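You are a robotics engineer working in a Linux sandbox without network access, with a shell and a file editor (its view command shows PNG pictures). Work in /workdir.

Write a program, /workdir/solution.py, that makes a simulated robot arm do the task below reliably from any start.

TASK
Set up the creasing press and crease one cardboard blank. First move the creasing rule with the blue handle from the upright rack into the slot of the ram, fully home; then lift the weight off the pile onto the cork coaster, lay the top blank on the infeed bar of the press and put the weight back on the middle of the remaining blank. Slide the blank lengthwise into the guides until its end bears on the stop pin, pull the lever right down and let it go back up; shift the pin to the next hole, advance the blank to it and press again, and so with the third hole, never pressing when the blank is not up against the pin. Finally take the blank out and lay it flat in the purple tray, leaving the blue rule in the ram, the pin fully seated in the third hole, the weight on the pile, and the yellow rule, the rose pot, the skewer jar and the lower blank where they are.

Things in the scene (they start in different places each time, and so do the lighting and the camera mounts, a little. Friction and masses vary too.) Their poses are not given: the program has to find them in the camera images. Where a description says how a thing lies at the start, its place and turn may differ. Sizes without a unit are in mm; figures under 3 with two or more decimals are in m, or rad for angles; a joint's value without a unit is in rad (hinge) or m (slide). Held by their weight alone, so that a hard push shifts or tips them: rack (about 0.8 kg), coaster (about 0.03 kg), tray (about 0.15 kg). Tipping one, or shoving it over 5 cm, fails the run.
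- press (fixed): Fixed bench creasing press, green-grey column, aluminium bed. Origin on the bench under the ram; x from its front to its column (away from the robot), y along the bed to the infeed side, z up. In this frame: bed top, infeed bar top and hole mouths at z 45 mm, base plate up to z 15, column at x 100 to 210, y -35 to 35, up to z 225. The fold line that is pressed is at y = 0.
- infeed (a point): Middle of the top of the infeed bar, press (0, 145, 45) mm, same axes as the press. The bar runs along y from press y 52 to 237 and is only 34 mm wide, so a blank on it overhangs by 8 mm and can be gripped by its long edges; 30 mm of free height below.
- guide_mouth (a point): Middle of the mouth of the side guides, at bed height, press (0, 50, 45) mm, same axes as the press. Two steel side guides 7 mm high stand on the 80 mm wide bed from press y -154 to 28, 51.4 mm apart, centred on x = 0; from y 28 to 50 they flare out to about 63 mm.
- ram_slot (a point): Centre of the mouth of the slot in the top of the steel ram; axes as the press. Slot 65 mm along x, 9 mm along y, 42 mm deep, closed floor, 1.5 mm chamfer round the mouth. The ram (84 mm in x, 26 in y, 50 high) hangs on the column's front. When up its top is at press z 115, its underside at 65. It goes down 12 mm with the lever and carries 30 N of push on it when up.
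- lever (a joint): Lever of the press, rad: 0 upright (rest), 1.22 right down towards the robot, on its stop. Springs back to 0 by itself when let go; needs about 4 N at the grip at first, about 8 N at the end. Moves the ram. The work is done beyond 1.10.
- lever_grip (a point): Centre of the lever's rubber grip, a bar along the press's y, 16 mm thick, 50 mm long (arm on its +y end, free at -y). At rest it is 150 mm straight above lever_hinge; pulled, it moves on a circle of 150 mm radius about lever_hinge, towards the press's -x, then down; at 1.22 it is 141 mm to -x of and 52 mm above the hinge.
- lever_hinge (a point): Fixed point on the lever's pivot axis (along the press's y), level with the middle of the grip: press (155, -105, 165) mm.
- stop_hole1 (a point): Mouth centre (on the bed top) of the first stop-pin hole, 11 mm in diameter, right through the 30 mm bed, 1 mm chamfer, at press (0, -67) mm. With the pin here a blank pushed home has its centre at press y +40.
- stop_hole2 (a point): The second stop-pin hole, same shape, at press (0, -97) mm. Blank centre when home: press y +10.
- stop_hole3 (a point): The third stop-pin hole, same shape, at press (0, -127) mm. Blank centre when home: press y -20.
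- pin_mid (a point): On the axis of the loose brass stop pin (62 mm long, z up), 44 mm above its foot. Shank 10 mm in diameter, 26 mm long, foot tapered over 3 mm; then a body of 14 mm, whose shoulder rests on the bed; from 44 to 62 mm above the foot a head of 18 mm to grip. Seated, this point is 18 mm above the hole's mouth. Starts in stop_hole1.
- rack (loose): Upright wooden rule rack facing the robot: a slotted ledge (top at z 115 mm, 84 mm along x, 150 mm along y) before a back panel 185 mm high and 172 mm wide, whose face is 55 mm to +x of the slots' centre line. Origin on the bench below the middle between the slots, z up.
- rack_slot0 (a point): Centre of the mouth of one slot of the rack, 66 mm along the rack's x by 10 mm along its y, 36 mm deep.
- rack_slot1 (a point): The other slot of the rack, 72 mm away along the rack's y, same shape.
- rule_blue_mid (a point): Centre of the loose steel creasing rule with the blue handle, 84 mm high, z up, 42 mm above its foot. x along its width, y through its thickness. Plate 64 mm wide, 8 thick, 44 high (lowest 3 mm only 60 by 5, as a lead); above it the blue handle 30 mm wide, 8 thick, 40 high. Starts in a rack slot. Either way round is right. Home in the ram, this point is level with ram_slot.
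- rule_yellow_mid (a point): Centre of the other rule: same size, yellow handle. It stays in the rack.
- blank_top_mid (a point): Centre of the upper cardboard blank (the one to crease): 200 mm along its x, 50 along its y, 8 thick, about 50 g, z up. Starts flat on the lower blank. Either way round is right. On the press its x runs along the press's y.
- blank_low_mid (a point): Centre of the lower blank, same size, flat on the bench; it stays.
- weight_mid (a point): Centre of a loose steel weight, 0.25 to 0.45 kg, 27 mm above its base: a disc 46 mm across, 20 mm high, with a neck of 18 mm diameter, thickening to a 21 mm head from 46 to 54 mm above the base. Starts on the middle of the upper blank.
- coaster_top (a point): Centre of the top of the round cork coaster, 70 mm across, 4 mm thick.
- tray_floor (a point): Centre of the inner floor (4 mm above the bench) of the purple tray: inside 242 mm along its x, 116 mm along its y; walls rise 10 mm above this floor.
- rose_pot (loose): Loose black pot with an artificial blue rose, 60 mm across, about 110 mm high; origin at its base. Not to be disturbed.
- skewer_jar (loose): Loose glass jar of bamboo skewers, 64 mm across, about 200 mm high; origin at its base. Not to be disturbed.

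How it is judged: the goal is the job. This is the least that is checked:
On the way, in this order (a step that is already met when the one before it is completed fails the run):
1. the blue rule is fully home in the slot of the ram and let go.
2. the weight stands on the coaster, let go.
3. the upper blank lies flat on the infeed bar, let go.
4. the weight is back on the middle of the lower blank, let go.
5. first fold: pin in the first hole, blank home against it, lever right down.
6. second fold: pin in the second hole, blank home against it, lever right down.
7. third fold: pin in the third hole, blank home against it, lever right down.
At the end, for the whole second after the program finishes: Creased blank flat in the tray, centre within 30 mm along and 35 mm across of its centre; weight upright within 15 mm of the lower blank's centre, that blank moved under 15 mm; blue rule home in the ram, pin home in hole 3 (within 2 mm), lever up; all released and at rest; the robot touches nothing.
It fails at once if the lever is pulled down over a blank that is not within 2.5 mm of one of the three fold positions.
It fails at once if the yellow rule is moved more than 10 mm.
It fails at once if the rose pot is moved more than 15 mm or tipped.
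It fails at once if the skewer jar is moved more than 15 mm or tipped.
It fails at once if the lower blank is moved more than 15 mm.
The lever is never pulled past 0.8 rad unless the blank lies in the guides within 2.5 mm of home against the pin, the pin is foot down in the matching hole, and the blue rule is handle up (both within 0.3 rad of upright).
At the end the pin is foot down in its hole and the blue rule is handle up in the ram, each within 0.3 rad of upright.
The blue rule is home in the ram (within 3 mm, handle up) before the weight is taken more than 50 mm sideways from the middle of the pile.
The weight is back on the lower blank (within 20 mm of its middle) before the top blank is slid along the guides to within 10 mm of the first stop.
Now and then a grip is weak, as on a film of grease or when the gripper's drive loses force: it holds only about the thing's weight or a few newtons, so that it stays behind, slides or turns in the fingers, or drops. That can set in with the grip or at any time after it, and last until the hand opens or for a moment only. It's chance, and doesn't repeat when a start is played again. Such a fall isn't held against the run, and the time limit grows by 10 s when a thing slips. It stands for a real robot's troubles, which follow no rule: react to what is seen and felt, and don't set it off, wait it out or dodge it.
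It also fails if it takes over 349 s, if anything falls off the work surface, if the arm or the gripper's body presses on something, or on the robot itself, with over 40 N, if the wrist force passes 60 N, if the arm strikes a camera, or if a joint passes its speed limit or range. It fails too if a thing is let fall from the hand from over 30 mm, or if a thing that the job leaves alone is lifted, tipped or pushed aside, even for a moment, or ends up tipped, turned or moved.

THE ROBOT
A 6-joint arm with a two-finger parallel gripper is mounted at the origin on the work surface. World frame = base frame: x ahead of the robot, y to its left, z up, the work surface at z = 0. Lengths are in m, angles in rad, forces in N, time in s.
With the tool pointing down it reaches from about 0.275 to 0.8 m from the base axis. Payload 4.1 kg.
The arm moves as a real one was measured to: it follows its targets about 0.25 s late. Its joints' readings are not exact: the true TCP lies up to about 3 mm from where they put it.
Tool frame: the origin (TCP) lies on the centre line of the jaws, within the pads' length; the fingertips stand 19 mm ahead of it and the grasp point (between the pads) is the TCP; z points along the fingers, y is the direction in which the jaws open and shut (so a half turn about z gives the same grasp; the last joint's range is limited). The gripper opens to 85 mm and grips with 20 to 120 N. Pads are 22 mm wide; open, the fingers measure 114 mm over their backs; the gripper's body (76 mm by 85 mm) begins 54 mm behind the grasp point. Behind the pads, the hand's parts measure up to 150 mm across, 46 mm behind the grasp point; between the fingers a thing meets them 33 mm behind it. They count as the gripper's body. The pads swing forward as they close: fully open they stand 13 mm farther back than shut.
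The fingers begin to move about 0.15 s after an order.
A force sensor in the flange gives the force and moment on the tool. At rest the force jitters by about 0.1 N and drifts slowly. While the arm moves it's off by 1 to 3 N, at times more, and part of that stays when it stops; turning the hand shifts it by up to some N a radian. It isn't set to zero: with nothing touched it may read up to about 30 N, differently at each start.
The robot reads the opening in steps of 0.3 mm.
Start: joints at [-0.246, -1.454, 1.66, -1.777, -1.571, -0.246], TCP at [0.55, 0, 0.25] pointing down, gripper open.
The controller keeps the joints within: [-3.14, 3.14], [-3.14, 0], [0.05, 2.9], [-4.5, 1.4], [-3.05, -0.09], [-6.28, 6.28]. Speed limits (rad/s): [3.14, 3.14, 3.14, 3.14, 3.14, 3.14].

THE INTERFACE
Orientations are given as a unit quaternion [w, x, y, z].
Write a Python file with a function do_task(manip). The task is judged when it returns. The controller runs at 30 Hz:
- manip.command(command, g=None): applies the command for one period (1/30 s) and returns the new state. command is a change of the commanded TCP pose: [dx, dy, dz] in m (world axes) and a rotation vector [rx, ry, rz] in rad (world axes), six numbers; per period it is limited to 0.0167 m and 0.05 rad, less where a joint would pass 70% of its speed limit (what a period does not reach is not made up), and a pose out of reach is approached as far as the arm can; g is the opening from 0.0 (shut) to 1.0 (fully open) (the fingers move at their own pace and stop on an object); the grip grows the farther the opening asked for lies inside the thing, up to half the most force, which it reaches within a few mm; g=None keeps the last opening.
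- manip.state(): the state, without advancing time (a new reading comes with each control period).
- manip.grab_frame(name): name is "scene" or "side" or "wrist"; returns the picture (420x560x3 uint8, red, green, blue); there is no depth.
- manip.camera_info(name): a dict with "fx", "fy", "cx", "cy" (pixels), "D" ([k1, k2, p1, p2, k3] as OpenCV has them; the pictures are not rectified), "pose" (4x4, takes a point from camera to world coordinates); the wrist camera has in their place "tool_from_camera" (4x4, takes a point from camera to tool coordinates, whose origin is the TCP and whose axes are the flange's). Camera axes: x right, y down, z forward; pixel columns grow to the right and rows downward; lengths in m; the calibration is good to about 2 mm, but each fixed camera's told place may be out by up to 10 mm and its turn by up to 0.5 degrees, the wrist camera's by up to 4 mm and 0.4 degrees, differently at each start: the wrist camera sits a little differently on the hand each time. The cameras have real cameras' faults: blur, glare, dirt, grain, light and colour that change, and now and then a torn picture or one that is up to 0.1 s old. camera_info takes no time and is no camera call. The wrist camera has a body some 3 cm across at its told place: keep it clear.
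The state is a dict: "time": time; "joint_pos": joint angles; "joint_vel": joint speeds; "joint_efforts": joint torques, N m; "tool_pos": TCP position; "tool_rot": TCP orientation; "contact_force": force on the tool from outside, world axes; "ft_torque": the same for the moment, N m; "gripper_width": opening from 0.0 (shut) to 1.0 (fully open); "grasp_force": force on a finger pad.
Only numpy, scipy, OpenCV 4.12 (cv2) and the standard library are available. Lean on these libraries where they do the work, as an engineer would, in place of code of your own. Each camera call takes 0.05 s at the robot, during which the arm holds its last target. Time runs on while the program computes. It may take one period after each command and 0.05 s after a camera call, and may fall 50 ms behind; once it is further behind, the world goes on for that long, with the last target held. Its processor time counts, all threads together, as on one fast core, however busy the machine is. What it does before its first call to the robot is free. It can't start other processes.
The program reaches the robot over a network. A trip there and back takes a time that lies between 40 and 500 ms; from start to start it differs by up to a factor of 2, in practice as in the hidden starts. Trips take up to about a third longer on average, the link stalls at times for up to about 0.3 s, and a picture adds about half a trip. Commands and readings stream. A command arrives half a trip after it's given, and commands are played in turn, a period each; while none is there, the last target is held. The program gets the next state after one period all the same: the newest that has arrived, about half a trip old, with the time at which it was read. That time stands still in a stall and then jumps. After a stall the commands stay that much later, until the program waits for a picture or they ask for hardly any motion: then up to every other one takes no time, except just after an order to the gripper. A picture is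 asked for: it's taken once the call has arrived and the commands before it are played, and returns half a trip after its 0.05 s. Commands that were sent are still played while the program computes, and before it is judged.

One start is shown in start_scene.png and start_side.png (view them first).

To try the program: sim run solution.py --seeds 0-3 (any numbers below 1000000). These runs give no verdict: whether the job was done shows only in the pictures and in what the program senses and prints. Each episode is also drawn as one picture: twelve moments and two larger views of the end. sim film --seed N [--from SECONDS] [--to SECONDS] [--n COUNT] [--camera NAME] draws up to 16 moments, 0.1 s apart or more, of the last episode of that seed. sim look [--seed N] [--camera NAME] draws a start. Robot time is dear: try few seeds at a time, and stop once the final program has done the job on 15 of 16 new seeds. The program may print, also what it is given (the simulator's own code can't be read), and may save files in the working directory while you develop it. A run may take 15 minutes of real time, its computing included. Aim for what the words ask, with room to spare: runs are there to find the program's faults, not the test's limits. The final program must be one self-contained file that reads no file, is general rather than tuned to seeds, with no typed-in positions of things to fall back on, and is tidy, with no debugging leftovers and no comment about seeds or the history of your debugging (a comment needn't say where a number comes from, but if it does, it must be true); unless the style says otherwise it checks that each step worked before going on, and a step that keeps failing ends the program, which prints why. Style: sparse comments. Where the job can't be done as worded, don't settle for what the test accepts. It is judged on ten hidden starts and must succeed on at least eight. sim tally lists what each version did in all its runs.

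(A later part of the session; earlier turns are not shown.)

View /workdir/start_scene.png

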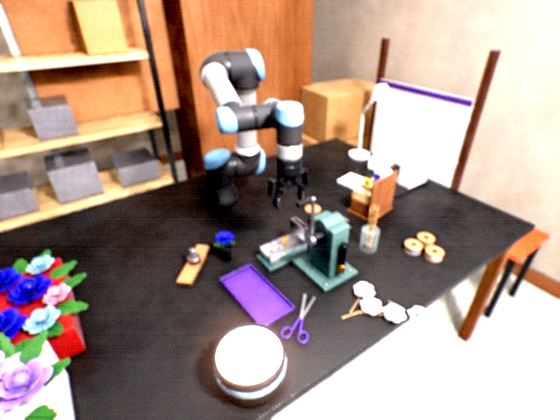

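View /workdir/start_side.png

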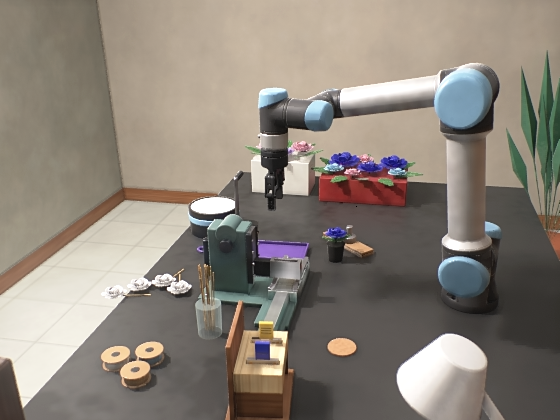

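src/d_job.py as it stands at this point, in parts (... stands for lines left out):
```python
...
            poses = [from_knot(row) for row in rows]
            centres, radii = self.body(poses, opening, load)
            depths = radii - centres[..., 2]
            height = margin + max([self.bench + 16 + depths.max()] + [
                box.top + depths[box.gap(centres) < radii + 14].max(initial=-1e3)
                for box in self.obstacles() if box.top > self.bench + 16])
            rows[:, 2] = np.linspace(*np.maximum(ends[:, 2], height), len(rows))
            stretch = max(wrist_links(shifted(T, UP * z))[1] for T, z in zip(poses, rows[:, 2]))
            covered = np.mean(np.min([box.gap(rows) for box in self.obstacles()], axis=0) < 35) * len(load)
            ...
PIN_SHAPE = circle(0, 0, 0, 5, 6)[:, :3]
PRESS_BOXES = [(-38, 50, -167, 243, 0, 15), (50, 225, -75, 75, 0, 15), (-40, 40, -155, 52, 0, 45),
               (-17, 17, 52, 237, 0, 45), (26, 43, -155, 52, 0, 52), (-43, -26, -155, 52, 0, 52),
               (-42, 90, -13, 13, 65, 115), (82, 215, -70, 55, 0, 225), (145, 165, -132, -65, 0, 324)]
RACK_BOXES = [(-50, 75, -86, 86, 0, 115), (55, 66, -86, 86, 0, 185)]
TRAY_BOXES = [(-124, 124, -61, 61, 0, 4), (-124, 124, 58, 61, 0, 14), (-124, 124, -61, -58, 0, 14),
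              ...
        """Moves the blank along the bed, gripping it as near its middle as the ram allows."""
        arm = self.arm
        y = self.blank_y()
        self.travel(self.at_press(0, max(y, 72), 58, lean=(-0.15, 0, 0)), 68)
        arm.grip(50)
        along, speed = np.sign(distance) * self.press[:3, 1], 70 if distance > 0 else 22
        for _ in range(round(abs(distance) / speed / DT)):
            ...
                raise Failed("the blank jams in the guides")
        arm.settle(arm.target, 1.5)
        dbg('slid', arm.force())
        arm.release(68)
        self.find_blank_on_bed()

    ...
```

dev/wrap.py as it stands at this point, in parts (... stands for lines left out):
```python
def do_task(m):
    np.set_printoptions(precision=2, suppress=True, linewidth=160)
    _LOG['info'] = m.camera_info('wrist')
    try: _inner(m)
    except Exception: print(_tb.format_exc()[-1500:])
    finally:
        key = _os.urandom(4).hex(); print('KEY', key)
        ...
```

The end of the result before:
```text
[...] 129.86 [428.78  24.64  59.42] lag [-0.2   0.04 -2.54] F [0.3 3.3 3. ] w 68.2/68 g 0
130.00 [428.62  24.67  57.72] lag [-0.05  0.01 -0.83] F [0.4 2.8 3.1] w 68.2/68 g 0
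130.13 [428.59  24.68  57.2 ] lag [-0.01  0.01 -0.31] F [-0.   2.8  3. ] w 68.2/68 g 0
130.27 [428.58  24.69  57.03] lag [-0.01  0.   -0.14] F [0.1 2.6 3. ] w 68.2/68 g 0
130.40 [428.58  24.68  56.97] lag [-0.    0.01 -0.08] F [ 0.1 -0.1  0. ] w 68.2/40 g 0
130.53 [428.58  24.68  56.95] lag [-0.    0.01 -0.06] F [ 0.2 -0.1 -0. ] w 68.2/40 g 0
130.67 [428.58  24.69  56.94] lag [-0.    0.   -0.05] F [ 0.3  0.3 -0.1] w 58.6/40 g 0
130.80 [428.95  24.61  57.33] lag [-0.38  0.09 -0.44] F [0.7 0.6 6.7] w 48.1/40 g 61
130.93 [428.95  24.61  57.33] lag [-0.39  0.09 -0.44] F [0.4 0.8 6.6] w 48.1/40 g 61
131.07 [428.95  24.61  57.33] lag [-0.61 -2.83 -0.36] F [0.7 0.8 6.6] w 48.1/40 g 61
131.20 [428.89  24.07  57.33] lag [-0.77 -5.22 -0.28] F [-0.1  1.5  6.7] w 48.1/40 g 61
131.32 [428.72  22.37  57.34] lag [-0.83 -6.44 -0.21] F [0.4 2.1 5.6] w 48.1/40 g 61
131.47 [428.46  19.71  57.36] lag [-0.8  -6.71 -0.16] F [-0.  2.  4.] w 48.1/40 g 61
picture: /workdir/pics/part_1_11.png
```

```bash
cd /workdir; python3 - <<'E'
exec(open('dev/ed.py').read())
e=Ed('src/d_job.py')
e.span('            height = margin + max([self.bench + 16','            rows[:, 2] = np.linspace','''            height = self.bench + LOW + depths.max() + margin
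            for box in sorted((box for box in self.obstacles() if box.top > self.bench + LOW), key=lambda box: box.low[2]):
                gaps = box.gap(centres) - radii
                near = depths[gaps < np.clip(gaps[[0, -1]].min() - 2, 7, 14) if gaps[[0, -1]].min() > 0 else gaps < 14]
                underneath = near.min(initial=1) > 0 and max(height, *ends[:, 2]) + 15 < box.low[2]
                if near.size and not underneath:
                    height = max(height, box.top + near.max() + margin)
''')
e.r('''                near = depths[gaps < np.clip(gaps[[0, -1]].min() - 2, 7, 14) if gaps[[0, -1]].min() > 0 else gaps < 14]
''','''                at_ends = gaps[[0, -1]].min()
                near = depths[gaps < (at_ends - 2 if 8 < at_ends < 16 else 14)]
''')
e.r('LEVEL = (','LOW = 16\nLEVEL = (')
e.r('(145, 165, -132, -65, 0, 324)','(146, 164, -82, -60, 0, 324), (146, 164, -131, -70, 305, 324)')
e.r('''        self.travel(self.at_press(0, max(y, 72), 58, lean=(-0.15, 0, 0)), 68)
''','''        ys = np.maximum(y + np.arange(-60, 61, 20), 72)
        grasps = [self.at_press(0, at_y, 61, lean=(-0.15, 0, 0)) for at_y in ys]
        self.travel(self.roomiest(grasps, 64, 0.3 * np.abs(ys - y)), 64)
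''').r('arm.release(68)','arm.release(62)')
e.w()
e=Ed('dev/wrap.py')
e.r("    try: _inner(m)\n","    try:\n        _LOG['ba'] = [m.grab_frame(n) for n in ('side', 'scene')]; _inner(m); _LOG['ba'] += [m.grab_frame(n) for n in ('side', 'scene')]\n").w()
E
cat src/c_arm.py src/d_job.py
```

```bash
cd /workdir; sed -n 95,400p src/d_job.py
```

```text
# ---------------------------------------------------------------- the arm

SENSOR_BEHIND = 225
LINK_RADIUS = 46


def hand(position, yaw, lean=(0, 0, 0)):
    """Tool pose pointing down with the camera on the yaw side, then leant by a world rotation vector."""
    return pose(position, rot(lean) @ rot(UP * yaw) @ FLIP)


def heading(T):
    return np.arctan2(T[0, 1], -T[1, 1])


def next_heading(now, wanted):
    """The equivalent of wanted that is nearest to now without winding up the last joint."""
    turn = now + wrap(wanted - now)
    return wrap(turn) if abs(turn) > max(4.6, abs(now) + 0.6) else turn


def from_knot(row):
    return pose(row[:3], rot(UP * row[3]) @ rot(row[4:]) @ FLIP)


def resample(wanted, known, rows):
    return np.column_stack([np.interp(wanted, known, column) for column in rows.T])


def shifted(T, offset):
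    return pose(T[:3, 3] + offset, T[:3, :3])


def lowest(T, opening):
    """Height of the lowest corner of the pads."""
    return T[2, 3] + tip_ahead(opening) * T[2, 2] - 11 * abs(T[2, 0])


def wrist_links(T):
    """Centres of balls that fill the wrist and the end of the forearm, and how far the arm is stretched."""
    outer = at(T, -254 * UP)
    bearing = np.arctan2(outer[1], outer[0]) - np.arcsin(min(134 / np.linalg.norm(outer[:2]), 1))
    out, axis = np.array([[np.cos(bearing), np.sin(bearing), 0], [-np.sin(bearing), np.cos(bearing), 0]])
    inner = outer + 100 * unit(np.cross(axis, T[:3, 2]))
    forearm = inner - 134 * axis
    links = [(at(T, -190 * UP), outer), (outer, inner), (inner + 25 * axis, inner - 60 * axis),
             (inner - 80 * axis, forearm - 25 * axis), (forearm, forearm - 100 * out)]
    steps = np.linspace(0, 1, 5)[:, None]
    return np.vstack([a + steps * (b - a) for a, b in links]), np.linalg.norm(forearm - 163 * UP)


class Arm:
    def __init__(self, manip):
        self.manip = manip
        self.camera = Camera(manip.camera_info("wrist"))
        self.state = manip.state()
        self.target = self.tool
        self.asked, self.held, self.lost_at = 85.0, None, None
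        self.last_felt = self.position
        self.wary = self.weakened = False
        self.forces = deque([np.array(self.state["contact_force"])], maxlen=8)
        self.zero, self.zero_torque = self.forces[0], np.array(self.state["ft_torque"])

    @property
    def tool(self):
        turn = Rotation.from_quat(np.roll(self.state["tool_rot"], -1))
        return pose(1000 * np.array(self.state["tool_pos"]), turn.as_matrix())

    @property
    def position(self):
        return 1000 * np.array(self.state["tool_pos"])

    @property
    def opening(self):
        return 85 * self.state["gripper_width"]

    def force(self, readings=3):
        return np.mean(list(self.forces)[-readings:], axis=0) - self.zero

    def moment(self, point):
        """Moment on the tool about point since the last tare, in N mm."""
        torque = 1000 * (np.array(self.state["ft_torque"]) - self.zero_torque)
        return torque - np.cross(point - at(self.tool, -SENSOR_BEHIND * UP), self.force())

    def step(self, T):
        shift = T[:3, 3] - self.target[:3, 3]
        turn = Rotation.from_matrix(T[:3, :3] @ self.target[:3, :3].T).as_rotvec()
        shift, turn = shift / max(1, np.linalg.norm(shift) / 16.5), turn / max(1, np.linalg.norm(turn) / 0.049)
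        self.state = self.manip.command(np.r_[shift / 1000, turn], self.asked / 85)
        self.target = pose(self.target[:3, 3] + shift, rot(turn) @ self.target[:3, :3])
        self.forces.append(np.array(self.state["contact_force"]))
        if self.state["grasp_force"] > 0.3:
            self.last_felt = self.position
        if self.held and self.opening < self.held - 7:
            self.held, self.lost_at = None, self.last_felt
            raise Failed("it slipped out of the fingers")
        if self.held and self.state["grasp_force"] < 42:
            self.weakened = True
            if self.wary:
                raise WeakGrip("the grip went weak")

    def wait(self, seconds):
        for _ in range(round(seconds / DT)):
            self.step(self.target)

    def settle(self, goal, within):
        for _ in range(40):
            self.step(goal)
            if np.abs(at(self.tool - goal, [(0, 0, 0), (100, 0, -150)])).max() < within:
                return True
        return False

    def tare(self):
        self.wait(0.17)
        self.zero, self.zero_torque = self.zero + self.force(5), np.array(self.state["ft_torque"])

    def knots(self, goals):
        """Position, unwrapped heading and lean of the target and of each goal."""
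        rows, turn = [], self.state["joint_pos"][0] - self.state["joint_pos"][5]
        for T in [self.target, *goals]:
            turn = next_heading(turn, heading(T))
            rows.append(np.r_[T[:3, 3], turn, Rotation.from_matrix(rot(-UP * turn) @ T[:3, :3] @ FLIP).as_rotvec()])
        return np.array(rows)

    def path(self, goals, speed):
        """Poses, one a period, along straight lines through the goals, with the corners eased."""
        knots = self.knots(goals)
        legs = np.diff(knots, axis=0)
        slew = np.diff(np.arctan2(knots[:, 1], knots[:, 0]))
        spans = np.max([np.linalg.norm(legs[:, :3], axis=1) / speed, np.linalg.norm(legs[:, 3:], axis=1) / 1.4,
                        np.abs(slew) / 1.0, np.abs(legs[:, 3] - slew) / 1.4], axis=0)
        times = np.r_[0, np.cumsum(spans + 1e-6)]
        half = 1 if speed < 100 else 4 if self.held else 3
        clock = np.arange(-half, times[-1] / DT + half + 1) * DT
        rows = uniform_filter1d(resample(clock, times, knots), 2 * half + 1, axis=0, mode="nearest")
        return [from_knot(row) for row in rows[1:]]

    def move(self, *goals, speed=420, within=0.25, limit=30):
        """Moves through the goals; backs off and fails if the force changes by more than limit."""
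        before, fastest = self.force(), 0
        for T in self.path(goals, speed):
            self.step(T)
            fastest = max(fastest, np.abs(self.state["joint_vel"]).max())
            push = self.force(2) - before
            if np.linalg.norm(push) > limit:
                here = self.tool
                self.step(shifted(here, unit(push) * 3))
                self.settle(here, 0.3)
                raise Failed("the hand ran into something")
        if not self.settle(goals[-1], within if fastest < 1.8 else 0.25) and speed > 100:
            # The controller drops what a joint's speed limit cuts off, so start again from where the hand is.
            self.target = self.tool
            self.move(goals[-1], speed=40, within=within, limit=10)

    def feel(self, direction, distance, stop=4.0, lead=1.3, give=False):
        """Creeps along direction until something resists; tells whether it did within distance.

        The target is never more than lead ahead of the hand, which bounds the force even if the link stalls.
        With give, the hand yields sideways and stops only once it makes no more headway.
        """
        def ahead():
            return (self.target[:3, 3] - self.position) @ direction

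        self.tare()
        start, slack, recent = self.position, max(ahead(), 0), deque(maxlen=24)
        for _ in range(int(distance / lead / DT) + 90):
            resisted = -self.force(2) @ direction > stop
            recent.append((self.position - start) @ direction)
            stuck = len(recent) == recent.maxlen and recent[-1] - recent[0] < 0.1
            slowed = len(recent) > 6 and recent[-1] - recent[-3] < 0.5 * (recent[-1] - recent[0]) * 2 / (len(recent) - 1)
            if recent[-1] > distance or stuck or (resisted and not give and (slowed or -self.force(2) @ direction > 2 * stop)):
                break
            shift = direction * min(slack + (0.8 if resisted else lead) - ahead(), 0.4)
            self.step(shifted(self.target, shift + give * self.yielding(direction)))
        stopped = recent[-1] <= distance
        back = direction * (slack - ahead())
        rest = shifted(self.target, back)
        if stopped and not give:
            self.step(shifted(rest, back))
            self.wait(DT)
        self.step(rest)
        self.wait(0.3)
        return stopped

    def yielding(self, axis):
        """One period's sideways shift that eases the force across axis."""
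        side = self.force() - axis * (self.force() @ axis)
        return unit(side) * np.clip(np.linalg.norm(side) - 1.5, 0, 20) * 0.12 * DT

    def jaws(self, opening, give_across=None):
        self.asked = opening
        seen = deque(maxlen=4)
        start = self.state["time"]
        while self.state["time"] < start + 2.5:
            then = self.state["time"]
            shift = np.zeros(3) if give_across is None else self.yielding(give_across)
            self.step(shifted(self.target, shift))
            if self.state["time"] > then:
                seen.append(self.opening)
            if self.state["time"] > start + 0.55 and np.ptp(seen) < 0.2 and np.linalg.norm(shift) < 0.005:
                break

    def grip(self, width):
        self.tare()
        self.jaws(max(width - 10, 0), UP)
        if not width - 6 < self.opening < width + 2.5:
            raise Failed(f"the fingers closed to {self.opening:.0f} mm on a thing of {width} mm")
        self.held, self.weakened = width, False

    def release(self, opening):
        self.held = None
        self.jaws(opening)

    def look(self):
        self.wait(0.1)
        picture = self.manip.grab_frame("wrist")
        self.step(self.target)
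        return View(self.camera, picture, self.tool, self.opening)


# ---------------------------------------------------------------- getting about

BENCH = (100, 800, -680, 680)
LOW = 16
LEVEL = (10, 10, 0, 0, 0, 0.1)
ROUND = (10, 10, 0, 0, 0, 0)
ANY_YAW = np.arange(24) * PI / 12
EITHER_WAY = np.array([0, PI])
LEANS = np.arange(-4, 5) * 0.16


def detours(a, b, swerve):
    """Routes from a to b along arcs near the robot's base; swerve widens the arcs at one end or the other."""
    first, last = np.arctan2(a[1], a[0]), np.arctan2(b[1], b[0])
    swerve = np.copysign(swerve, last - first)
    routes = []
    for span in {(first - swerve, last), (first, last + swerve)}:
        arc = np.c_[np.cos(np.linspace(*span, 8)), np.sin(np.linspace(*span, 8))]
        for radius in (320, 370, 420):
            out, back = (end * (np.linalg.norm(p) - 100 * abs(swerve)) for end, p in ((arc[0], a), (arc[-1], b)))
            routes += [np.vstack([a, out, radius * part, back, b]) for part in (arc, arc[1:-1])]
    return routes


class Cell:
    """The arm and a map of what stands on the bench."""

    def __init__(self, manip):
        self.arm = Arm(manip)
        self.solids = {}
        self.load = np.empty((0, 3))
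        self.bench = 0.0
        self.handling = None

    def obstacles(self, but=()):
        return [box for name, boxes in self.solids.items() if name not in but for box in boxes]

    def floor(self, point, but=()):
        return max([self.bench] + [box.top for box in self.obstacles(but) if box.top < 60 and box.gap(point) <= 0])

    def body(self, poses, opening, load=()):
        """Balls that outline the hand, the camera, a load and the wrist in each pose: centres and radii."""
        x, y, z = self.arm.camera.mount[:3, 3]
        faces = [(-w, w, y0, y1, z1) for w, y0, y1, _, z1 in finger_boxes(opening)]
        faces += [(-38, 38, -43, 43, -54), (-38, 38, -43, 43, -100), (-40, 40, -40, 40, -145)]
        shape = np.vstack([rectangle(*face, step=12)[:, :3] for face in faces] + [*load, (x - 25, y, z), (x, y, z)])
        centres = np.array([np.vstack([at(T, shape), wrist_links(T)[0]]) for T in poses])
        return centres, np.repeat([0, 24, LINK_RADIUS], [len(shape) - 2, 2, centres.shape[1] - len(shape)])

    def clearances(self, poses, opening):
        centres, radii = self.body(poses, opening)
        room = np.full(len(poses), np.inf)
        for box in self.obstacles([self.handling]):
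            if box.top > min(centres[..., 2].min() + 14, 100):
                gap, above = box.gap(centres), centres[..., 2] - box.top
                distance = np.where((gap > 0) & (above > 0), np.hypot(gap, above), np.maximum(gap, above))
                room = np.minimum(room, (distance - radii).min(axis=1))
        return room

    def merits(self, poses, opening):
        """Rates hand poses by the room round them, the turning they need and the arm's reach.

        Unmapped clutter may stand outside the area that the mapped things span, so a low camera is kept within it.
        """
        corners = [at(box.T, (x, y, 0))[:2] for box in self.obstacles()
                   for x in (box.low[0], box.high[0]) for y in (box.low[1], box.high[1])]
        area = cv2.convexHull(np.float32(corners + [(0, 0)]))
        now = self.arm.knots([])[0, 3]
        costs = []
        for T in poses:
            x, y, z = at(T, self.arm.camera.mount[:3, 3])
            astray = np.clip(-cv2.pointPolygonTest(area, (x, y), True), 0, max(200 - z, 0))
            stretch = max(abs(wrist_links(T)[1] - 510) - 270, 0)
            costs.append(3 * abs(next_heading(now, heading(T)) - now) + 0.3 * astray + stretch)
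        room = self.clearances(poses, opening)
        return np.minimum(room, 25) + 4 * np.minimum(room, 12) - costs

    def roomiest(self, poses, opening, penalties=0):
        return poses[np.argmax(self.merits(poses, opening) - penalties)]

    def transfer(self, sources, places, grasps, penalties, opening):
        """Hand poses for picking up and setting down, by the grasp that suits both ends best."""
        picks, puts = ([T @ grasp for grasp in grasps for T in ends] for ends in (sources, places))
        first, second = (self.merits(poses, opening).reshape(len(grasps), -1) for poses in (picks, puts))
        best = np.argmax(first.max(axis=1) + second.max(axis=1) - penalties)
        dbg('grasp', grasps[best][0, 2:], first[best].max(), second[best].max())
        return sources[first[best].argmax()] @ grasps[best], [T @ grasps[best] for T in places]

    def plan(self, goal, opening):
        """A way to above goal that clears everything; a load stays low and over bare bench where it can."""
        def sweep(route):
            run = np.r_[0, np.cumsum(np.linalg.norm(np.diff(route, axis=0), axis=1) + 1e-6)]
            rows = np.linspace(*ends, int(np.clip(run[-1] / 20 + 5 * abs(ends[1, 3] - ends[0, 3]), 8, 50)))
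            rows[:, :2], rows[:, 2] = resample(np.linspace(0, run[-1], len(rows)), run, route), 0
            poses = [from_knot(row) for row in rows]
            centres, radii = self.body(poses, opening, load)
            depths = radii - centres[..., 2]
            height = self.bench + LOW + depths.max() + margin
            for box in sorted((box for box in self.obstacles() if box.top > self.bench + LOW), key=lambda box: box.low[2]):
                gaps = box.gap(centres) - radii
                at_ends = gaps[[0, -1]].min()
                near = depths[gaps < (at_ends - 2 if 8 < at_ends < 16 else 14)]
< truncated lines 323-668 >
...EN_RULE, seat[:3, 3])
            home = self.insert(*self.right_fallen(lying, 84, 30, 0, RULE_SHAPE, seats), 42, 7)
        else:
            reach = self.roomiest([rule @ flat_pose(0, 0, 0, yaw) @ RULE_GRASP for yaw in EITHER_WAY], 30, (0, 20))
            self.travel(reach @ pose(-38 * UP), 30, within=1.5)
            arm.move(reach, speed=90, limit=12)
            hover = shifted(seat @ RULE_GRASP, UP * 80)
            self.pick(8, inside(RULE_GRASP, RULE_SHAPE), 50, sunk=36)
            self.travel(hover, within=0.6)
            grasp = self.rule_in_hand(RULE_GRASP)
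            slid = arm.weakened or np.abs(grasp - RULE_GRASP)[2].max() > 1e-3
            if slid and self.clearances([seat @ grasp], 30)[0] < 5:
                seat = seats[1]
                self.travel(shifted(seat @ grasp, UP * 60))
            home = self.insert(seat, grasp, 42, 12 if slid else 5, self.rule_in_hand)
        if not home:
            proud = self.touch(seat @ RULE_GRASP, seat[2, 3] + 84, 36, 4, lead=1.5, give=True)
            dbg('proud', proud)
            if proud > 2:
                raise Failed(f"the rule stands {proud:.0f} mm proud")

    def view_bed(self):
        return self.look_down(at(self.press, (0, -50, 53)), 290, [yaw_of(self.press) - PI / 2])

    def pin_hole(self):
        """The hole in which the pin is seen to stand, or None."""
        view = self.view_bed()
        bed = at(self.press, (0, -90, 45))
        _, fallen = search([view], FALLEN_PIN, np.arange(0, 2 * PI, 0.1), around(bed, 70), bed[2], 1.5)
        play = np.mgrid[-2:2.1:0.5, -2:2.1:0.5, 0:1].reshape(3, -1).T
        pin, empty = np.array([[rate(view, model, [self.press @ pose(p + (0, y, 0)) for p in play]).max() for y in HOLE_Y]
                               for model in (SEATED_PIN, OPEN_HOLE)])
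        dbg('pin', pin, empty, fallen)
        pin[empty > 0.6] = 0
        return int(pin.argmax()) if pin.max() > 0.22 and fallen < 0.68 else None

    def move_pin(self, hole):
        arm = self.arm
        seats = [flat_pose(*at(self.press, (0, y, 19)), yaw_of(self.press) - PI / 2) for y in HOLE_Y]
        if self.pin is None:
            self.pin, self.blank_sure = self.pin_hole(), False
        source, self.pin = self.pin, None
        if source is None:
            turns = [seats[hole] @ flat_pose(0, 0, 0, yaw) for yaw in ANY_YAW]
            lying = self.find_fallen(FALLEN_PIN, seats[hole][:3, 3])
            self.insert(*self.right_fallen(lying, 62, 18, 0.097, PIN_SHAPE, turns), 26, 7)
        elif source != hole:
            self.travel(seats[source] @ PIN_GRASP, 32)
            grasp = np.linalg.inv(seats[source]) @ self.pick(18, inside(PIN_GRASP, PIN_SHAPE), 31, sunk=26)
            arm.settle(arm.target, 1)
            if arm.feel(unit((seats[hole] - seats[source])[:3, 3]), 2.5, stop=3):
                raise Failed("the pin did not come clear of its hole")
            self.insert(seats[hole], grasp, 26, 5)
        self.pin = self.pin_hole()
        if self.pin != hole:
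            raise Failed("the pin is not in the hole")

    # ------------------------------------------------------------ weight

    def note_weight(self, base):
        self.weight = base
        self.solids["weight"] = [Box(pose(base), 0, 0, 0, 0, 0, 54, 23)]

    def see_weight(self, point):
        view = self.look_down(point, 300)
        T, _ = search([view], WEIGHT, [0], around(point, 40), point[2], 1.0)
        T, score = search([view], WEIGHT, [0], around(T[:3, 3], 8), self.floor(T[:3, 3], ["weight"]), 0.7)
        dbg('weight', T[:3, 3], T[:3, 3] - point, score)
        if score > 0.33:
            self.note_weight(T[:3, 3])
        return score > 0.33

    def find_weight(self):
        if self.arm.lost_at is None and self.see_weight(self.weight):
            return
        for views, area in self.hunt(self.weight):
            tall = [box for box in self.obstacles(["weight"]) if box.top > 70]
            T, _ = max((search(views, WEIGHT, [0], area, self.bench + z, 1.5, tall) for z in (0, 8, 16, 45)),
                       key=lambda found: found[1])
            if self.see_weight(T[:3, 3]):
                return
        raise Failed("cannot find the weight standing anywhere")

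    def move_weight(self, place):
        arm = self.arm
        expected = self.weight
        self.find_weight()
        if np.linalg.norm((self.weight - place)[:2]) < 7:
            return
        grasps = [hand(45 * UP, 0, (0, lean, 0)) for lean in LEANS]
        sources, places = ([flat_pose(*point, yaw) for yaw in heading(arm.target) + ANY_YAW] for point in (self.weight, place))
        grasp, puts = self.transfer(sources, places, grasps, 50 * np.abs(LEANS), 45)
        if np.linalg.norm(self.weight - expected) < 20:
            self.travel(grasp, 45)
        else:
            self.travel(shifted(grasp, 20 * UP), 45)
            arm.feel(-UP, 20, lead=1.6)
        # The last stretch is felt from well above, because the weight may have slid down in the fingers.
        hover = shifted(self.roomiest(puts, 45), 26 * UP)
        self.pick(21, circle(0, 0, 45, 23, 12)[:, :3], goal=hover)
        self.travel(hover)
        arm.look() #dbg
        r = arm.feel(-UP, 32, stop=5, lead=1.5)
        dbg('weight down', r, arm.position - place)
        arm.release(45)
        self.note_weight(place)
        if not self.see_weight(place) or np.linalg.norm((self.weight - place)[:2]) > 7:
            raise Failed("the weight is not standing in its place")

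    # ------------------------------------------------------------ blank

    def note_blank(self, T):
        self.blank = T
        high = at(T, BLANK[0][2][:, :3])[:, 2].max()
        self.solids["blank"] = [Box(flat_pose(*T[:2, 3], 0, yaw_of(T)), -100, 100, -25, 25, 0, high)]

    def see_blank(self, view, play=30):
        """Looks for the blank lying flat near where it should be."""
        yaws = yaw_of(self.blank) + np.arange(-0.12, 0.13, 0.03)
        T, _ = search([view], BLANK, yaws, around(self.blank[:3, 3], play), self.blank[2, 3], 1.5)
        hiding = [Box(self.press, -42, 90, -13, 13, 65, 115), Box(self.press, -16, 16, -5, 5, 115, 158)]
        T, share = fit([view], BLANK, T, LEVEL, (5, 3), hiding)
        dbg('blank', T[:3, 3], inside(self.blank, T[:3, 3]), wrap(yaw_of(T) - yaw_of(self.blank)), share)
        if share > 0.55:
            self.note_blank(T)
        return share > 0.55

    def view_blank(self):
        return self.look_down(self.blank[:3, 3], 340, yaw_of(self.blank) + EITHER_WAY)

    def find_blank(self):
        if self.arm.lost_at is None and self.see_blank(self.view_blank()):
            return
        lower_edges = at(self.lower, BLANK[0][2][:, :3])
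        for views, area in self.hunt(self.blank[:3, 3]):
            for view in views:
                view.ignore(lower_edges)
            T, score = max((search(views, STRAY_BLANK, np.arange(0, PI, 0.04), area, self.bench + z) for z in (4, 22, 45)),
                           key=lambda found: found[1])
            dbg('stray blank', T[:3, 3], yaw_of(T), score)
            if score > 0.35:
                views = [self.look_down(at(T, (0, y, 0)), 340, yaw_of(T) + EITHER_WAY) for y in (-45, 45)]
                for view in views:
                    view.ignore(lower_edges)
                yaws = yaw_of(T) + np.arange(-0.12, 0.13, 0.03)
                starts = [search([view], BLANK, yaws, around(T[:3, 3], 30), T[2, 3], 2.0)[0] for view in views]
                T, share = fit(views, BLANK, T, (20, 20, 20, 0.15, 0.2, 0.1), (14, 10, 7, 4, 3), starts=starts)
                dbg('  fit', T[:3, 3], T[:3, 2], share)
                if share > 0.55 and T[2, 2] > 0.75:
                    return self.note_blank(T)
            if np.linalg.norm((self.blank - self.lower)[:2, 3]) < 50 and self.see_blank(self.view_blank()):
                return
        raise Failed("cannot find the blank")

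    def lies_at(self, place, tolerance):
        x, y, z = inside(place, self.blank[:3, 3])
        turn = wrap(yaw_of(self.blank) - yaw_of(place), PI)
        return np.all(np.abs([x, y, turn]) < tolerance) and abs(z) < 4 and self.blank[2, 2] > 0.997

    def reach_for_blank(self, grasp):
        """Brings the pads beside the blank, just above whatever it lies on."""
        arm = self.arm
        if self.lies_at(self.on_bed(145), (60, 12, 0.3)) and grasp[2, 2] < -0.995:
            return self.travel(grasp, 66)
        on_pile = self.lies_at(shifted(self.lower, 8 * UP), (20, 8, 0.1))
        error = self.touch(grasp, lowest(grasp, 50) + 6, 6, 12)
        dbg('top', error)
        if on_pile and error < -5:
            self.note_blank(self.on_bed(145))
            raise Failed("only the lower blank is on the pile")
        self.rise(2, 60, 1)
        arm.jaws(66)
        grasp = shifted(grasp, UP * error)
        if on_pile:
            arm.move(grasp, speed=60, limit=12)
        elif arm.feel(-UP, arm.position[2] - grasp[2, 3]):
            self.rise(3, 60, 0.25)

    def move_blank(self, place, tolerance):
        arm = self.arm
        self.find_blank()
        if self.lies_at(place, tolerance):
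            return
        options = [(x, lean) for x in range(-75, 76, 25) for lean in LEANS]
        grasps = [hand((x + 10 * np.sin(lean), 0, 0), 0, (0, lean, 0)) for x, lean in options]
        grasps = [shifted(G, UP * (2 - lowest(G, 50))) for G in grasps]
        sources, places = ([T @ flat_pose(0, 0, 0, yaw) for yaw in EITHER_WAY] for T in (self.blank, place))
        grasp, puts = self.transfer(sources, places, grasps, np.abs(options) @ (0.45, 60), 66)
        self.reach_for_blank(grasp)
        hover = shifted(self.roomiest(puts, 64), 9 * UP)
        self.pick(50, inside(grasp, at(self.blank, rectangle(-100, 100, -25, 25, 0, 12)[:, :3])), goal=hover)
        self.travel(hover)
        self.note_blank(place)
        arm.look() #dbg
        r = arm.feel(-UP, 13)
        dbg('blank down', r, inside(place, arm.position))
        arm.release(64)
        if not (self.see_blank(self.view_blank()) and self.lies_at(place, tolerance)):
            raise Failed("the blank is not lying in its place")
        self.blank_sure = True

    def blank_y(self):
        return inside(self.press, self.blank[:3, 3])[1]

    def blank_end(self, view, model, ys):
        """Which of the positions ys along the bed the blank is seen to lie at, or None."""
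        scores = rate(view, model, [self.on_bed(y) for y in ys])
        dbg('in guides', ys[scores.argmax()], scores.max(), 'next', scores[abs(ys - ys[scores.argmax()]) > 4].max())
        return ys[scores.argmax()] if scores.max() > 0.33 else None

    def find_blank_on_bed(self):
        self.arm.lost_at = None
        for x, y in ((0, 130), (-50, 90), (0, 190)):
            view = self.look_down(at(self.press, (x, y, 53)), 320, [yaw_of(self.press) - PI / 2])
            seen = self.blank_end(view, BLANK_REAR, np.arange(-30, 170, 0.5))
            if seen is not None:
                return self.note_blank(self.on_bed(seen))
        raise Failed("cannot see the blank on the press")

    def slide_blank(self, distance):
        """Moves the blank along the bed, gripping it as near its middle as the ram allows."""
        arm = self.arm
        y = self.blank_y()
        ys = np.maximum(y + np.arange(-60, 61, 20), 72)
        grasps = [self.at_press(0, at_y, 61, lean=(-0.15, 0, 0)) for at_y in ys]
        self.travel(self.roomiest(grasps, 64, 0.3 * np.abs(ys - y)), 64)
        arm.grip(50)
        along, speed = np.sign(distance) * self.press[:3, 1], 70 if distance > 0 else 22
        for _ in range(round(abs(distance) / speed / DT)):
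            arm.step(shifted(arm.target, along * speed * DT + arm.yielding(along)))
            if -arm.force() @ along > 12:
                arm.step(arm.tool)
                raise Failed("the blank jams in the guides")
        arm.settle(arm.target, 1.5)
        dbg('slid', arm.force())
        arm.release(62)
        self.find_blank_on_bed()

    def feed(self, hole):
        """Pushes the blank's end with the shut fingers until it is felt, and then seen, to bear on the pin."""
        arm = self.arm
        ahead, home = -self.press[:3, 1], HOLE_Y[hole] + 107
        if not self.blank_sure:
            self.find_blank_on_bed()
        self.blank_sure = False
        if self.blank_y() > 110:
            self.slide_blank(104 - self.blank_y())
        if self.blank_y() > 110:
            raise Failed("the blank stayed behind")
        self.travel(self.at_press(0, self.blank_y() + 117, 67), 0, within=1)
        arm.move(self.at_press(0, home + 115, 67), speed=50, within=0.5, limit=12)
        stopped = arm.feel(ahead, 8, lead=1.0)
        off = inside(self.press, arm.position)[1] - 111 - home
        dbg('fed', stopped, off, arm.force())
        arm.move(shifted(arm.target, -4 * ahead), speed=60, within=2)
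        view = self.view_bed()
        seen = self.blank_end(view, BLANK_FRONT, home + np.arange(-6, 8, 0.5))
        if not stopped or abs(off) > 2.5 or (seen is not None and abs(seen - home) > 2):
            raise Failed("the blank is not up against the pin")
        self.note_blank(self.on_bed(home))
        self.blank_sure = True

    def draw_out(self):
        if not self.blank_sure:
            self.find_blank_on_bed()
        self.blank_sure = False
        for _ in range(3):
            if self.blank_y() < 135:
                self.slide_blank(min(145 - self.blank_y(), 100))
        if self.blank_y() < 135:
            raise Failed("the blank stayed in the guides")

    # ------------------------------------------------------------ lever

    def pull_lever(self):
        """Hooks the grip loosely between the fingers, leads it round onto its stop and follows it back up."""
        def slack(angle):
            return 8 * np.array([np.cos(0.45 * angle), 0, np.sin(0.45 * angle)])

        def on_arc(angle):
            grip = hinge + 150 * np.array([-np.sin(angle), 0, np.cos(angle)])
            return self.at_press(*grip - slack(angle), lean=(0, -0.45 * angle, 0))

        arm, hinge = self.arm, np.array([155, -108, 165])
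        arc = [on_arc(angle) for angle in np.linspace(-0.055, 1.19, 20)]
        self.travel(shifted(arc[0], UP * 42), 32, within=1.5)
        arm.move(arc[0], speed=120, within=4, limit=15)
        arm.move(*arc[1:], speed=120, within=4)
        stopped = arm.feel(self.press[:3, :3] @ (-np.cos(1.21), 0, -np.sin(1.21)), 14)
        x, _, z = inside(self.press, arm.position) + slack(1.19) - hinge
        dbg('lever', stopped, round(np.arctan2(-x, z), 3) * 100, arm.force())
        arm.move(*arc[::-1], speed=200, within=10)
        self.rise(45, within=10)
        if not stopped or np.arctan2(-x, z) < 1.17:
            raise Failed("the lever was not felt to reach its stop")


def do_task(manip):
    try:
        Job(manip).run()
        print("done")
    except Failed as failure:
        print(f"gave up: {failure}")
```

```text
            poses = [from_knot(row) for row in rows]
            centres, radii = self.body(poses, opening, load)
            depths = radii - centres[..., 2]
            height = self.bench + LOW + depths.max() + margin
            for box in sorted((box for box in self.obstacles() if box.top > self.bench + LOW), key=lambda box: box.low[2]):
                gaps = box.gap(centres) - radii
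                at_ends = gaps[[0, -1]].min()
                near = depths[gaps < (at_ends - 2 if 8 < at_ends < 16 else 14)]
                underneath = near.min(initial=1) > 0 and max(height, *ends[:, 2]) + 15 < box.low[2]
                if near.size and not underneath:
                    height = max(height, box.top + near.max() + margin)
            rows[:, 2] = np.linspace(*np.maximum(ends[:, 2], height), len(rows))
            stretch = max(wrist_links(shifted(T, UP * z))[1] for T, z in zip(poses, rows[:, 2]))
            covered = np.mean(np.min([box.gap(rows) for box in self.obstacles()], axis=0) < 35) * len(load)
            return run[-1] * (1 + 5 * covered) + (2 + 6 * len(load)) * height + 50 * max(stretch - 785, 0), height, rows

        def lowest_cost(routes):
            return min(map(sweep, routes), key=lambda result: result[0])

        ends = self.arm.knots([goal])
        load, margin = ([self.load], 30) if self.arm.held else ((), 15)
        far = np.linalg.norm(ends[1, :2] - ends[0, :2]) > 200
        _, height, rows = lowest_cost([ends[:, :2]] + (detours(*ends[:, :2], 0) if load and far else []))
        if height > max(260, *ends[:, 2] + 40):
            _, height, rows = lowest_cost([rows[:, :2]] + detours(*ends[:, :2], 0.2))
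        return [from_knot(row) for row in rows]

    def travel(self, goal, opening=None, within=0.25):
        """Up, across and down to goal, changing to the given opening on the way across."""
        arm = self.arm
        if not arm.held and self.clearances([goal], opening)[0] < -15:
            raise Failed("there is no room for the hand")
        if goal[2, 3] < 130 and self.clearances([goal], opening or arm.opening)[0] < 7: dbg('room', goal[:3, 3], self.clearances([goal], opening or arm.opening)) #dbg
        way = self.plan(goal, max(opening or 0, arm.opening))
        speed = 300 if arm.held else 420
        if way[0][2, 3] > arm.target[2, 3] + 1:
            arm.move(way[0], speed=150 if arm.held else speed, within=25)
        if opening is not None:
            arm.asked = opening
        arm.move(*way, speed=speed, within=15)
        if opening is not None and abs(arm.opening - opening) > 5:
            arm.jaws(opening)
        arm.move(goal, speed=340 if not arm.held else 110 if arm.weakened else 250, within=within)

    def rise(self, height, speed=200, within=3.0, limit=30):
        self.arm.move(shifted(self.arm.target, UP * height), speed=speed, within=within, limit=limit)

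    def pick(self, width, load, height=0, goal=None, sunk=0):
        """Grips and lifts by height, or high enough to set off for goal; sunk is how deep the thing stands in a hole.

        If the grip is felt to go weak on the way up, the thing is put back and gripped afresh.
        """
        arm, self.load = self.arm, load
        for _ in range(4):
            arm.grip(width)
            source = arm.target
            if goal is not None:
                height = max(height, self.plan(goal, width)[0][2, 3] - source[2, 3])
            try:
                arm.wary = True
                self.rise(height, 70 if sunk else 130, within=5, limit=20)
                return source
            except WeakGrip as weak:
                print(f"{arm.state['time']:.0f} s: {weak}")
            finally:
                arm.wary = False
            up = arm.position[2] - source[2, 3]
            arm.move(shifted(source, UP * min(up + 2, sunk + 30)), speed=150, within=0.5)
            up = arm.position[2] - source[2, 3]
            arm.feel(-UP, max(up, 0), lead=1.5, give=sunk > 0)
            if sunk and arm.position[2] - source[2, 3] > sunk - 6:
                arm.move(shifted(source, UP * height), speed=70)
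                return source
            arm.release(width + 16)
            arm.move(source, speed=40, limit=12)
        raise Failed("the grip keeps going weak")

    def look_down(self, point, height, yaws=None):
        """A picture from straight above point, which then shows clear of the fingers."""
        poses = []
        for yaw in heading(self.arm.target) + ANY_YAW[::2] if yaws is None else yaws:
            T = hand((0, 0, 0), yaw, rot(UP * yaw) @ (0, -0.28, 0))
            poses.append(shifted(T, point + UP * height - at(T, self.arm.camera.mount[:3, 3])))
        T = self.roomiest(poses, 85)
        while self.clearances([T], 85)[0] < 15:
            T = shifted(T, UP * 15)
        self.travel(T, 85, within=0.6)
        return self.arm.look()

    def scan(self):
        views = []
        self.rise(max(400 - self.arm.position[2], 0), 420, within=40)
        for y, lean in ((-290, -0.42), (-150, -0.22), (50, -0.2), (230, -0.12), (380, -0.03)):
            self.arm.asked = 85
            self.arm.move(hand((490, y, 480), -PI / 2, (lean, 0, 0)), within=1)
            views.append(self.arm.look())
        return views

    def hunt(self, last_seen):
        """Yields ever wider views, and the area to search in them, for a thing that has gone astray."""
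        spot = last_seen if self.arm.lost_at is None else self.arm.lost_at
        self.arm.lost_at = None
        spot = spot * (1, 1, 0)
        yield [self.look_down(unit(spot) * max(np.linalg.norm(spot), 370), 480)], around(spot, 200)
        yield self.scan(), BENCH

    def attempt(self, what, thing, step, *args):
        arm, self.handling = self.arm, thing
        for _ in range(5):
            try:
                step(*args)
                arm.lost_at = None
                return
            except Failed as failure:
                print(f"{arm.state['time']:.0f} s, {what}: {failure}")
            with suppress(Failed):
                arm.settle(arm.target, 0.5)
                if arm.held:
                    arm.feel(-UP, 200, lead=1.6)
            if arm.asked < arm.opening - 2 or arm.lost_at is not None:
                arm.release(min(arm.asked + 26, 85))
        raise Failed(f"could not {what}")


# ---------------------------------------------------------------- the job

RULE_GRASP = pose((0, 0, 69), FLIP)
PIN_GRASP = pose((0, 0, 57), FLIP)
RULE_SHAPE = np.vstack([rectangle(-32, 32, -4, 4, z, 12)[:, :3] for z in (0, 44)])
PIN_SHAPE = circle(0, 0, 0, 5, 6)[:, :3]
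PRESS_BOXES = [(-38, 50, -167, 243, 0, 15), (50, 225, -75, 75, 0, 15), (-40, 40, -155, 52, 0, 45),
               (-17, 17, 52, 237, 0, 45), (26, 43, -155, 52, 0, 52), (-43, -26, -155, 52, 0, 52),
               (-42, 90, -13, 13, 65, 115), (82, 215, -70, 55, 0, 225), (146, 164, -82, -60, 0, 324), (146, 164, -131, -70, 305, 324)]
RACK_BOXES = [(-50, 75, -86, 86, 0, 115), (55, 66, -86, 86, 0, 185)]
TRAY_BOXES = [(-124, 124, -61, 61, 0, 4), (-124, 124, 58, 61, 0, 14), (-124, 124, -61, -58, 0, 14),
              (121, 124, -61, 61, 0, 14), (-124, -121, -61, 61, 0, 14)]
HOPS = [(0, 1.2), (0, -1.2), (1.2, 0), (-1.2, 0), (0, 3), (0, -3), (3, 0), (-3, 0)]


def rule_in_plane(view, T, pivot, xs, zs, angles):
    """Where the rule is that was at T and may have slid and turned in its own plane, and how well that fits."""
    def best(*ranges):
        grid = np.stack(np.meshgrid(*ranges), axis=-1).reshape(-1, 4)
        moves = np.tile(np.eye(4), (len(grid), 1, 1))
        moves[:, :3, :3] = rot(grid[:, 3:] * (0, 1, 0))
        moves[:, :3, 3] = UP * pivot + np.einsum("nij,nj->ni", moves[:, :3, :3], grid[:, :3] - UP * pivot)
        scores = rate(view, RULE_EDGE, T @ moves)
        move = moves[scores.argmax()]
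        move[1, 3] = 0
        dbg('  rule', grid[scores.argmax()], scores.max())
        return T @ move, scores.max()

    unmoved = best(np.arange(-2, 2.1, 0.25), np.arange(-1.2, 1.3, 0.4), [0], [0])
    moved = best(xs, [-0.4, 0.4], zs, angles)
    return moved if moved[1] > unmoved[1] + 0.1 else unmoved


class Job(Cell):
    def run(self):
        self.survey()
        self.attempt("put the blue rule in the ram", "rule", self.mount_rule)
        self.attempt("put the weight on the coaster", "weight", self.move_weight, at(self.coaster, (0, 0, 4)))
        self.attempt("lay the blank on the infeed bar", "blank", self.move_blank, self.on_bed(147), (10, 4, 0.05))
        self.attempt("put the weight back on the pile", "weight", self.move_weight, at(self.lower, (0, 0, 8)))
        for hole in range(3):
            if hole:
                self.attempt(f"move the pin to hole {hole + 1}", "pin", self.move_pin, hole)
            self.attempt(f"feed the blank to stop {hole + 1}", "blank", self.feed, hole)
            self.attempt(f"press fold {hole + 1}", "lever", self.pull_lever)
        self.attempt("draw the blank out of the guides", "blank", self.draw_out)
        self.attempt("lay the blank in the tray", "blank", self.move_blank, shifted(self.tray, UP * 4), (15, 20, 0.12))

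    def at_press(self, x, y, z, turn=-PI / 2, lean=(0, 0, 0)):
        return hand(at(self.press, (x, y, z)), yaw_of(self.press) + turn, self.press[:3, :3] @ lean)

    def on_bed(self, y):
        return flat_pose(*at(self.press, (0, y, 45)), yaw_of(self.press) - PI / 2)

    # ------------------------------------------------------------ mapping

    def survey(self):
        def find(name, model, yaws, least, boxes, z=0):
            taken = [Box(box.T, *np.c_[box.low, box.high].ravel(), box.pad + 25) for box in self.obstacles()]
            T, score = search(views, model, yaws, BENCH, self.bench + z, avoid=taken)
            dbg(name, T[:2, 3], yaw_of(T), score)
            if score < least:
                raise Failed(f"cannot see the {name}")
            self.solids[name] = [Box(T, *box) for box in boxes]
            return T

        views = self.scan()
        facing, lying = np.arange(-0.9, 0.91, 0.03), np.arange(0, PI, 0.04)
        self.press = find("press", BED, facing, 0.4, PRESS_BOXES)
        self.calibrate()
        self.rack = find("rack", RACK + RACK_SLOTS, facing, 0.35, RACK_BOXES)
        self.tray = find("tray", TRAY, lying, 0.3, TRAY_BOXES)
        find("rose", ROSE, [0], 0.35, [(0, 0, 0, 0, 0, 113, 37)])
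        self.blank = find("pile", BLANK, lying, 0.4, [(-100, 100, -25, 25, -8, 0)], 8)
        self.coaster = find("coaster", COASTER, [0], 0.35, [(0, 0, 0, 0, 0, 4, 35)])
        find("jar", JAR, [0], 0.1, [(0, 0, 0, 0, 0, 205, 42)])
        self.solids["rule"] = [Box(self.rack, -32, 32, -41, 41, 0, 163), Box(self.press, -15, 15, -4, 4, 0, 157)]
        self.solids["pin"] = [Box(self.press, -9, 9, -136, -58, 0, 81)]
        self.note_blank(self.blank)
        self.lower = shifted(self.blank, -8 * UP)
        self.note_weight(at(self.blank, (0, 0, 8)))
        self.rule_slot, self.pin, self.blank_sure = None, 0, False

    def calibrate(self):
        """Fits the press and the camera's mount together to views from three sides, then feels for the height."""
        views = []
        for x, y, turn in ((0, 150, -PI / 2), (-20, -55, -PI / 2), (-25, -30, 0), (-20, -45, PI / 2), (0, 100, PI / 2)):
            self.travel(self.at_press(x, y, 225, turn), 85)
            views.append(self.arm.look())
        yaws = yaw_of(self.press) + np.arange(-0.03, 0.031, 0.015)
        starts = [search([view], PRESS, yaws, around(self.press[:3, 3], 15), scale=1.5)[0] for view in views]
        hiding = [Box(self.press, -41, 90, -12, 12, 65, 110), Box(self.press, -10, 10, -77, -57, 45, 81)]
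        m0 = self.arm.camera.mount #dbg
        self.press, share = fit(views, PRESS, self.press, (10, 10, 2, 0.002, 0.002, 0.1), (6, 6, 5, 4, 4), hiding,
                                (2, 2, 2, 0.004, 0.004, 0.004), starts)
        dbg('press', self.press[:3, 3], yaw_of(self.press), share, (self.arm.camera.mount - m0)[:3, 3])
        if share < 0.4:
            raise Failed("the close views of the press do not agree")
        spot = at(self.press, (0, 100, 45))
        error = self.touch(hand(spot, yaw_of(self.press) + PI / 2), spot[2], 7, 8)
        dbg('z error', error)
        self.press = shifted(self.press, UP * error)
        self.arm.camera.mount[2, 3] -= error
        self.bench = self.press[2, 3]
        self.solids["press"] = [Box(self.press, *box) for box in PRESS_BOXES]

    def touch(self, T, level, above, below, **how):
        """How much higher than level the surface under the hand pose T is, felt with the shut fingertips."""
        self.travel(shifted(T, UP * (level + above - lowest(T, 0))), 0)
        if not self.arm.feel(-UP, above + below, **how):
            raise Failed("felt no surface where one should be")
        return lowest(self.arm.tool, 0) - level

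    # ------------------------------------------------------------ rule and pin

    def insert(self, seat, grasp, depth, gap, measure=None):
        """Lowers the held thing into its seat, trying round about if it catches on the mouth, and lets it go.

        grasp is the tool's pose on the thing. Tells whether it was felt to bottom at just the right height.
        """
        arm = self.arm
        sure, hops = gap <= 5 and measure is not None, cycle(HOPS)
        aim, hop, nudge = np.zeros(2), (0, 0), 0
        for tries in range(11):
            home = shifted(seat @ grasp, seat[:3, :2] @ (aim + hop))
            arm.move(shifted(home, UP * (depth + gap)), speed=60, limit=15)
            stopped = sure and arm.feel(-UP, gap + 8, lead=1.5, give=True)
            if not stopped:
                if sure and not arm.weakened:
                    self.rise(home[2, 3] + 6 - arm.position[2], 30, 1, limit=20)
                stopped = arm.feel(-UP, arm.position[2] - home[2, 3] + 4, lead=1.5, give=True)
            short = arm.position[2] - home[2, 3]
            dbg('insert', aim, hop, stopped, short, arm.force())
            # A corner that catches shows in the moment about the mouth.
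            caught = -arm.moment(at(seat, depth * UP)) @ seat[:3, 1] / max(arm.force()[2], 3)
            if abs(caught) > 14 and (tries < 4 or tries % 2):
                nudge = -np.sign(caught) * (0.4 if caught * nudge > 0 else 0.85)
                aim[0] += nudge
            else:
                hop = next(hops)
            dbg('caught', caught)
            if measure and not (stopped and abs(short) < 1.5):
                grasp = measure(grasp)
            if arm.position[2] - (seat @ grasp)[2, 3] < depth - 8:
                arm.release(arm.held + 16)
                return stopped and abs(short) < 1.5 and not arm.weakened
            gap = max(arm.position[2] - (seat @ grasp)[2, 3] - depth + 2, 0)
            self.rise(2, 60, 1)
        raise Failed("it does not go in")

    def find_fallen(self, model, last_seen):
        for views, area in self.hunt(last_seen):
            tall = [box for box in self.obstacles([self.handling]) if box.top > 60]
            T, _ = max((search(views, model, np.arange(0, 2 * PI, 0.15), area, self.bench + z, 2.0, tall) for z in (0, 45)),
                       key=lambda found: found[1])
            view = self.look_down(T[:3, 3], 260)
            T, score = search([view], model, np.arange(0, 2 * PI, 0.06), around(T[:3, 3], 25), self.floor(T[:3, 3]), 1.0)
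            dbg('fallen', T[:3, 3], yaw_of(T), score)
            if score > 0.45:
                return fit([view], model, T, LEVEL, (4, 2.5))[0]
        raise Failed("cannot find it lying flat anywhere")

    def right_fallen(self, T, length, width, slope, shape, seats):
        """Grips a lying rule or pin at 45 degrees by its top end, so that the hand can stand it up over a seat."""
        def aslant(T):
            return [T @ hand((length / 2 - 4, 0, 33), yaw, (0, PI / 4, 0)) for yaw in EITHER_WAY]

        arm = self.arm
        if self.merits([shifted(grasp, -12 * UP) for grasp in aslant(T)], width + 14).max() < 10:
            spots = [rot(UP * bearing) @ (r, 0, self.bench) for r in (340, 380, 420) for bearing in np.arange(-1, 1, 0.1)]
            spot = max(spots, key=lambda p: min(110, *(box.gap(p) for box in self.obstacles()))
                       - 0.05 * np.linalg.norm(p - T[:3, 3]))
            places = [flat_pose(*spot, yaw) for yaw in ANY_YAW[::2]]
            place = max(places, key=lambda place: self.merits(aslant(place), width + 14).max())
            reach = self.roomiest([T @ hand((length / 2 - width * 0.7, 0, 31), yaw) for yaw in EITHER_WAY], width + 14)
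            self.travel(reach, width + 14)
            arm.feel(-UP, 18)
            self.rise(2.5, 60, 0.25)
            hover = place @ np.linalg.inv(T) @ reach
            self.pick(width, circle(0, 0, 21, length * 0.75, 24)[:, :3], goal=hover)
            self.travel(hover)
            arm.feel(-UP, 18)
```

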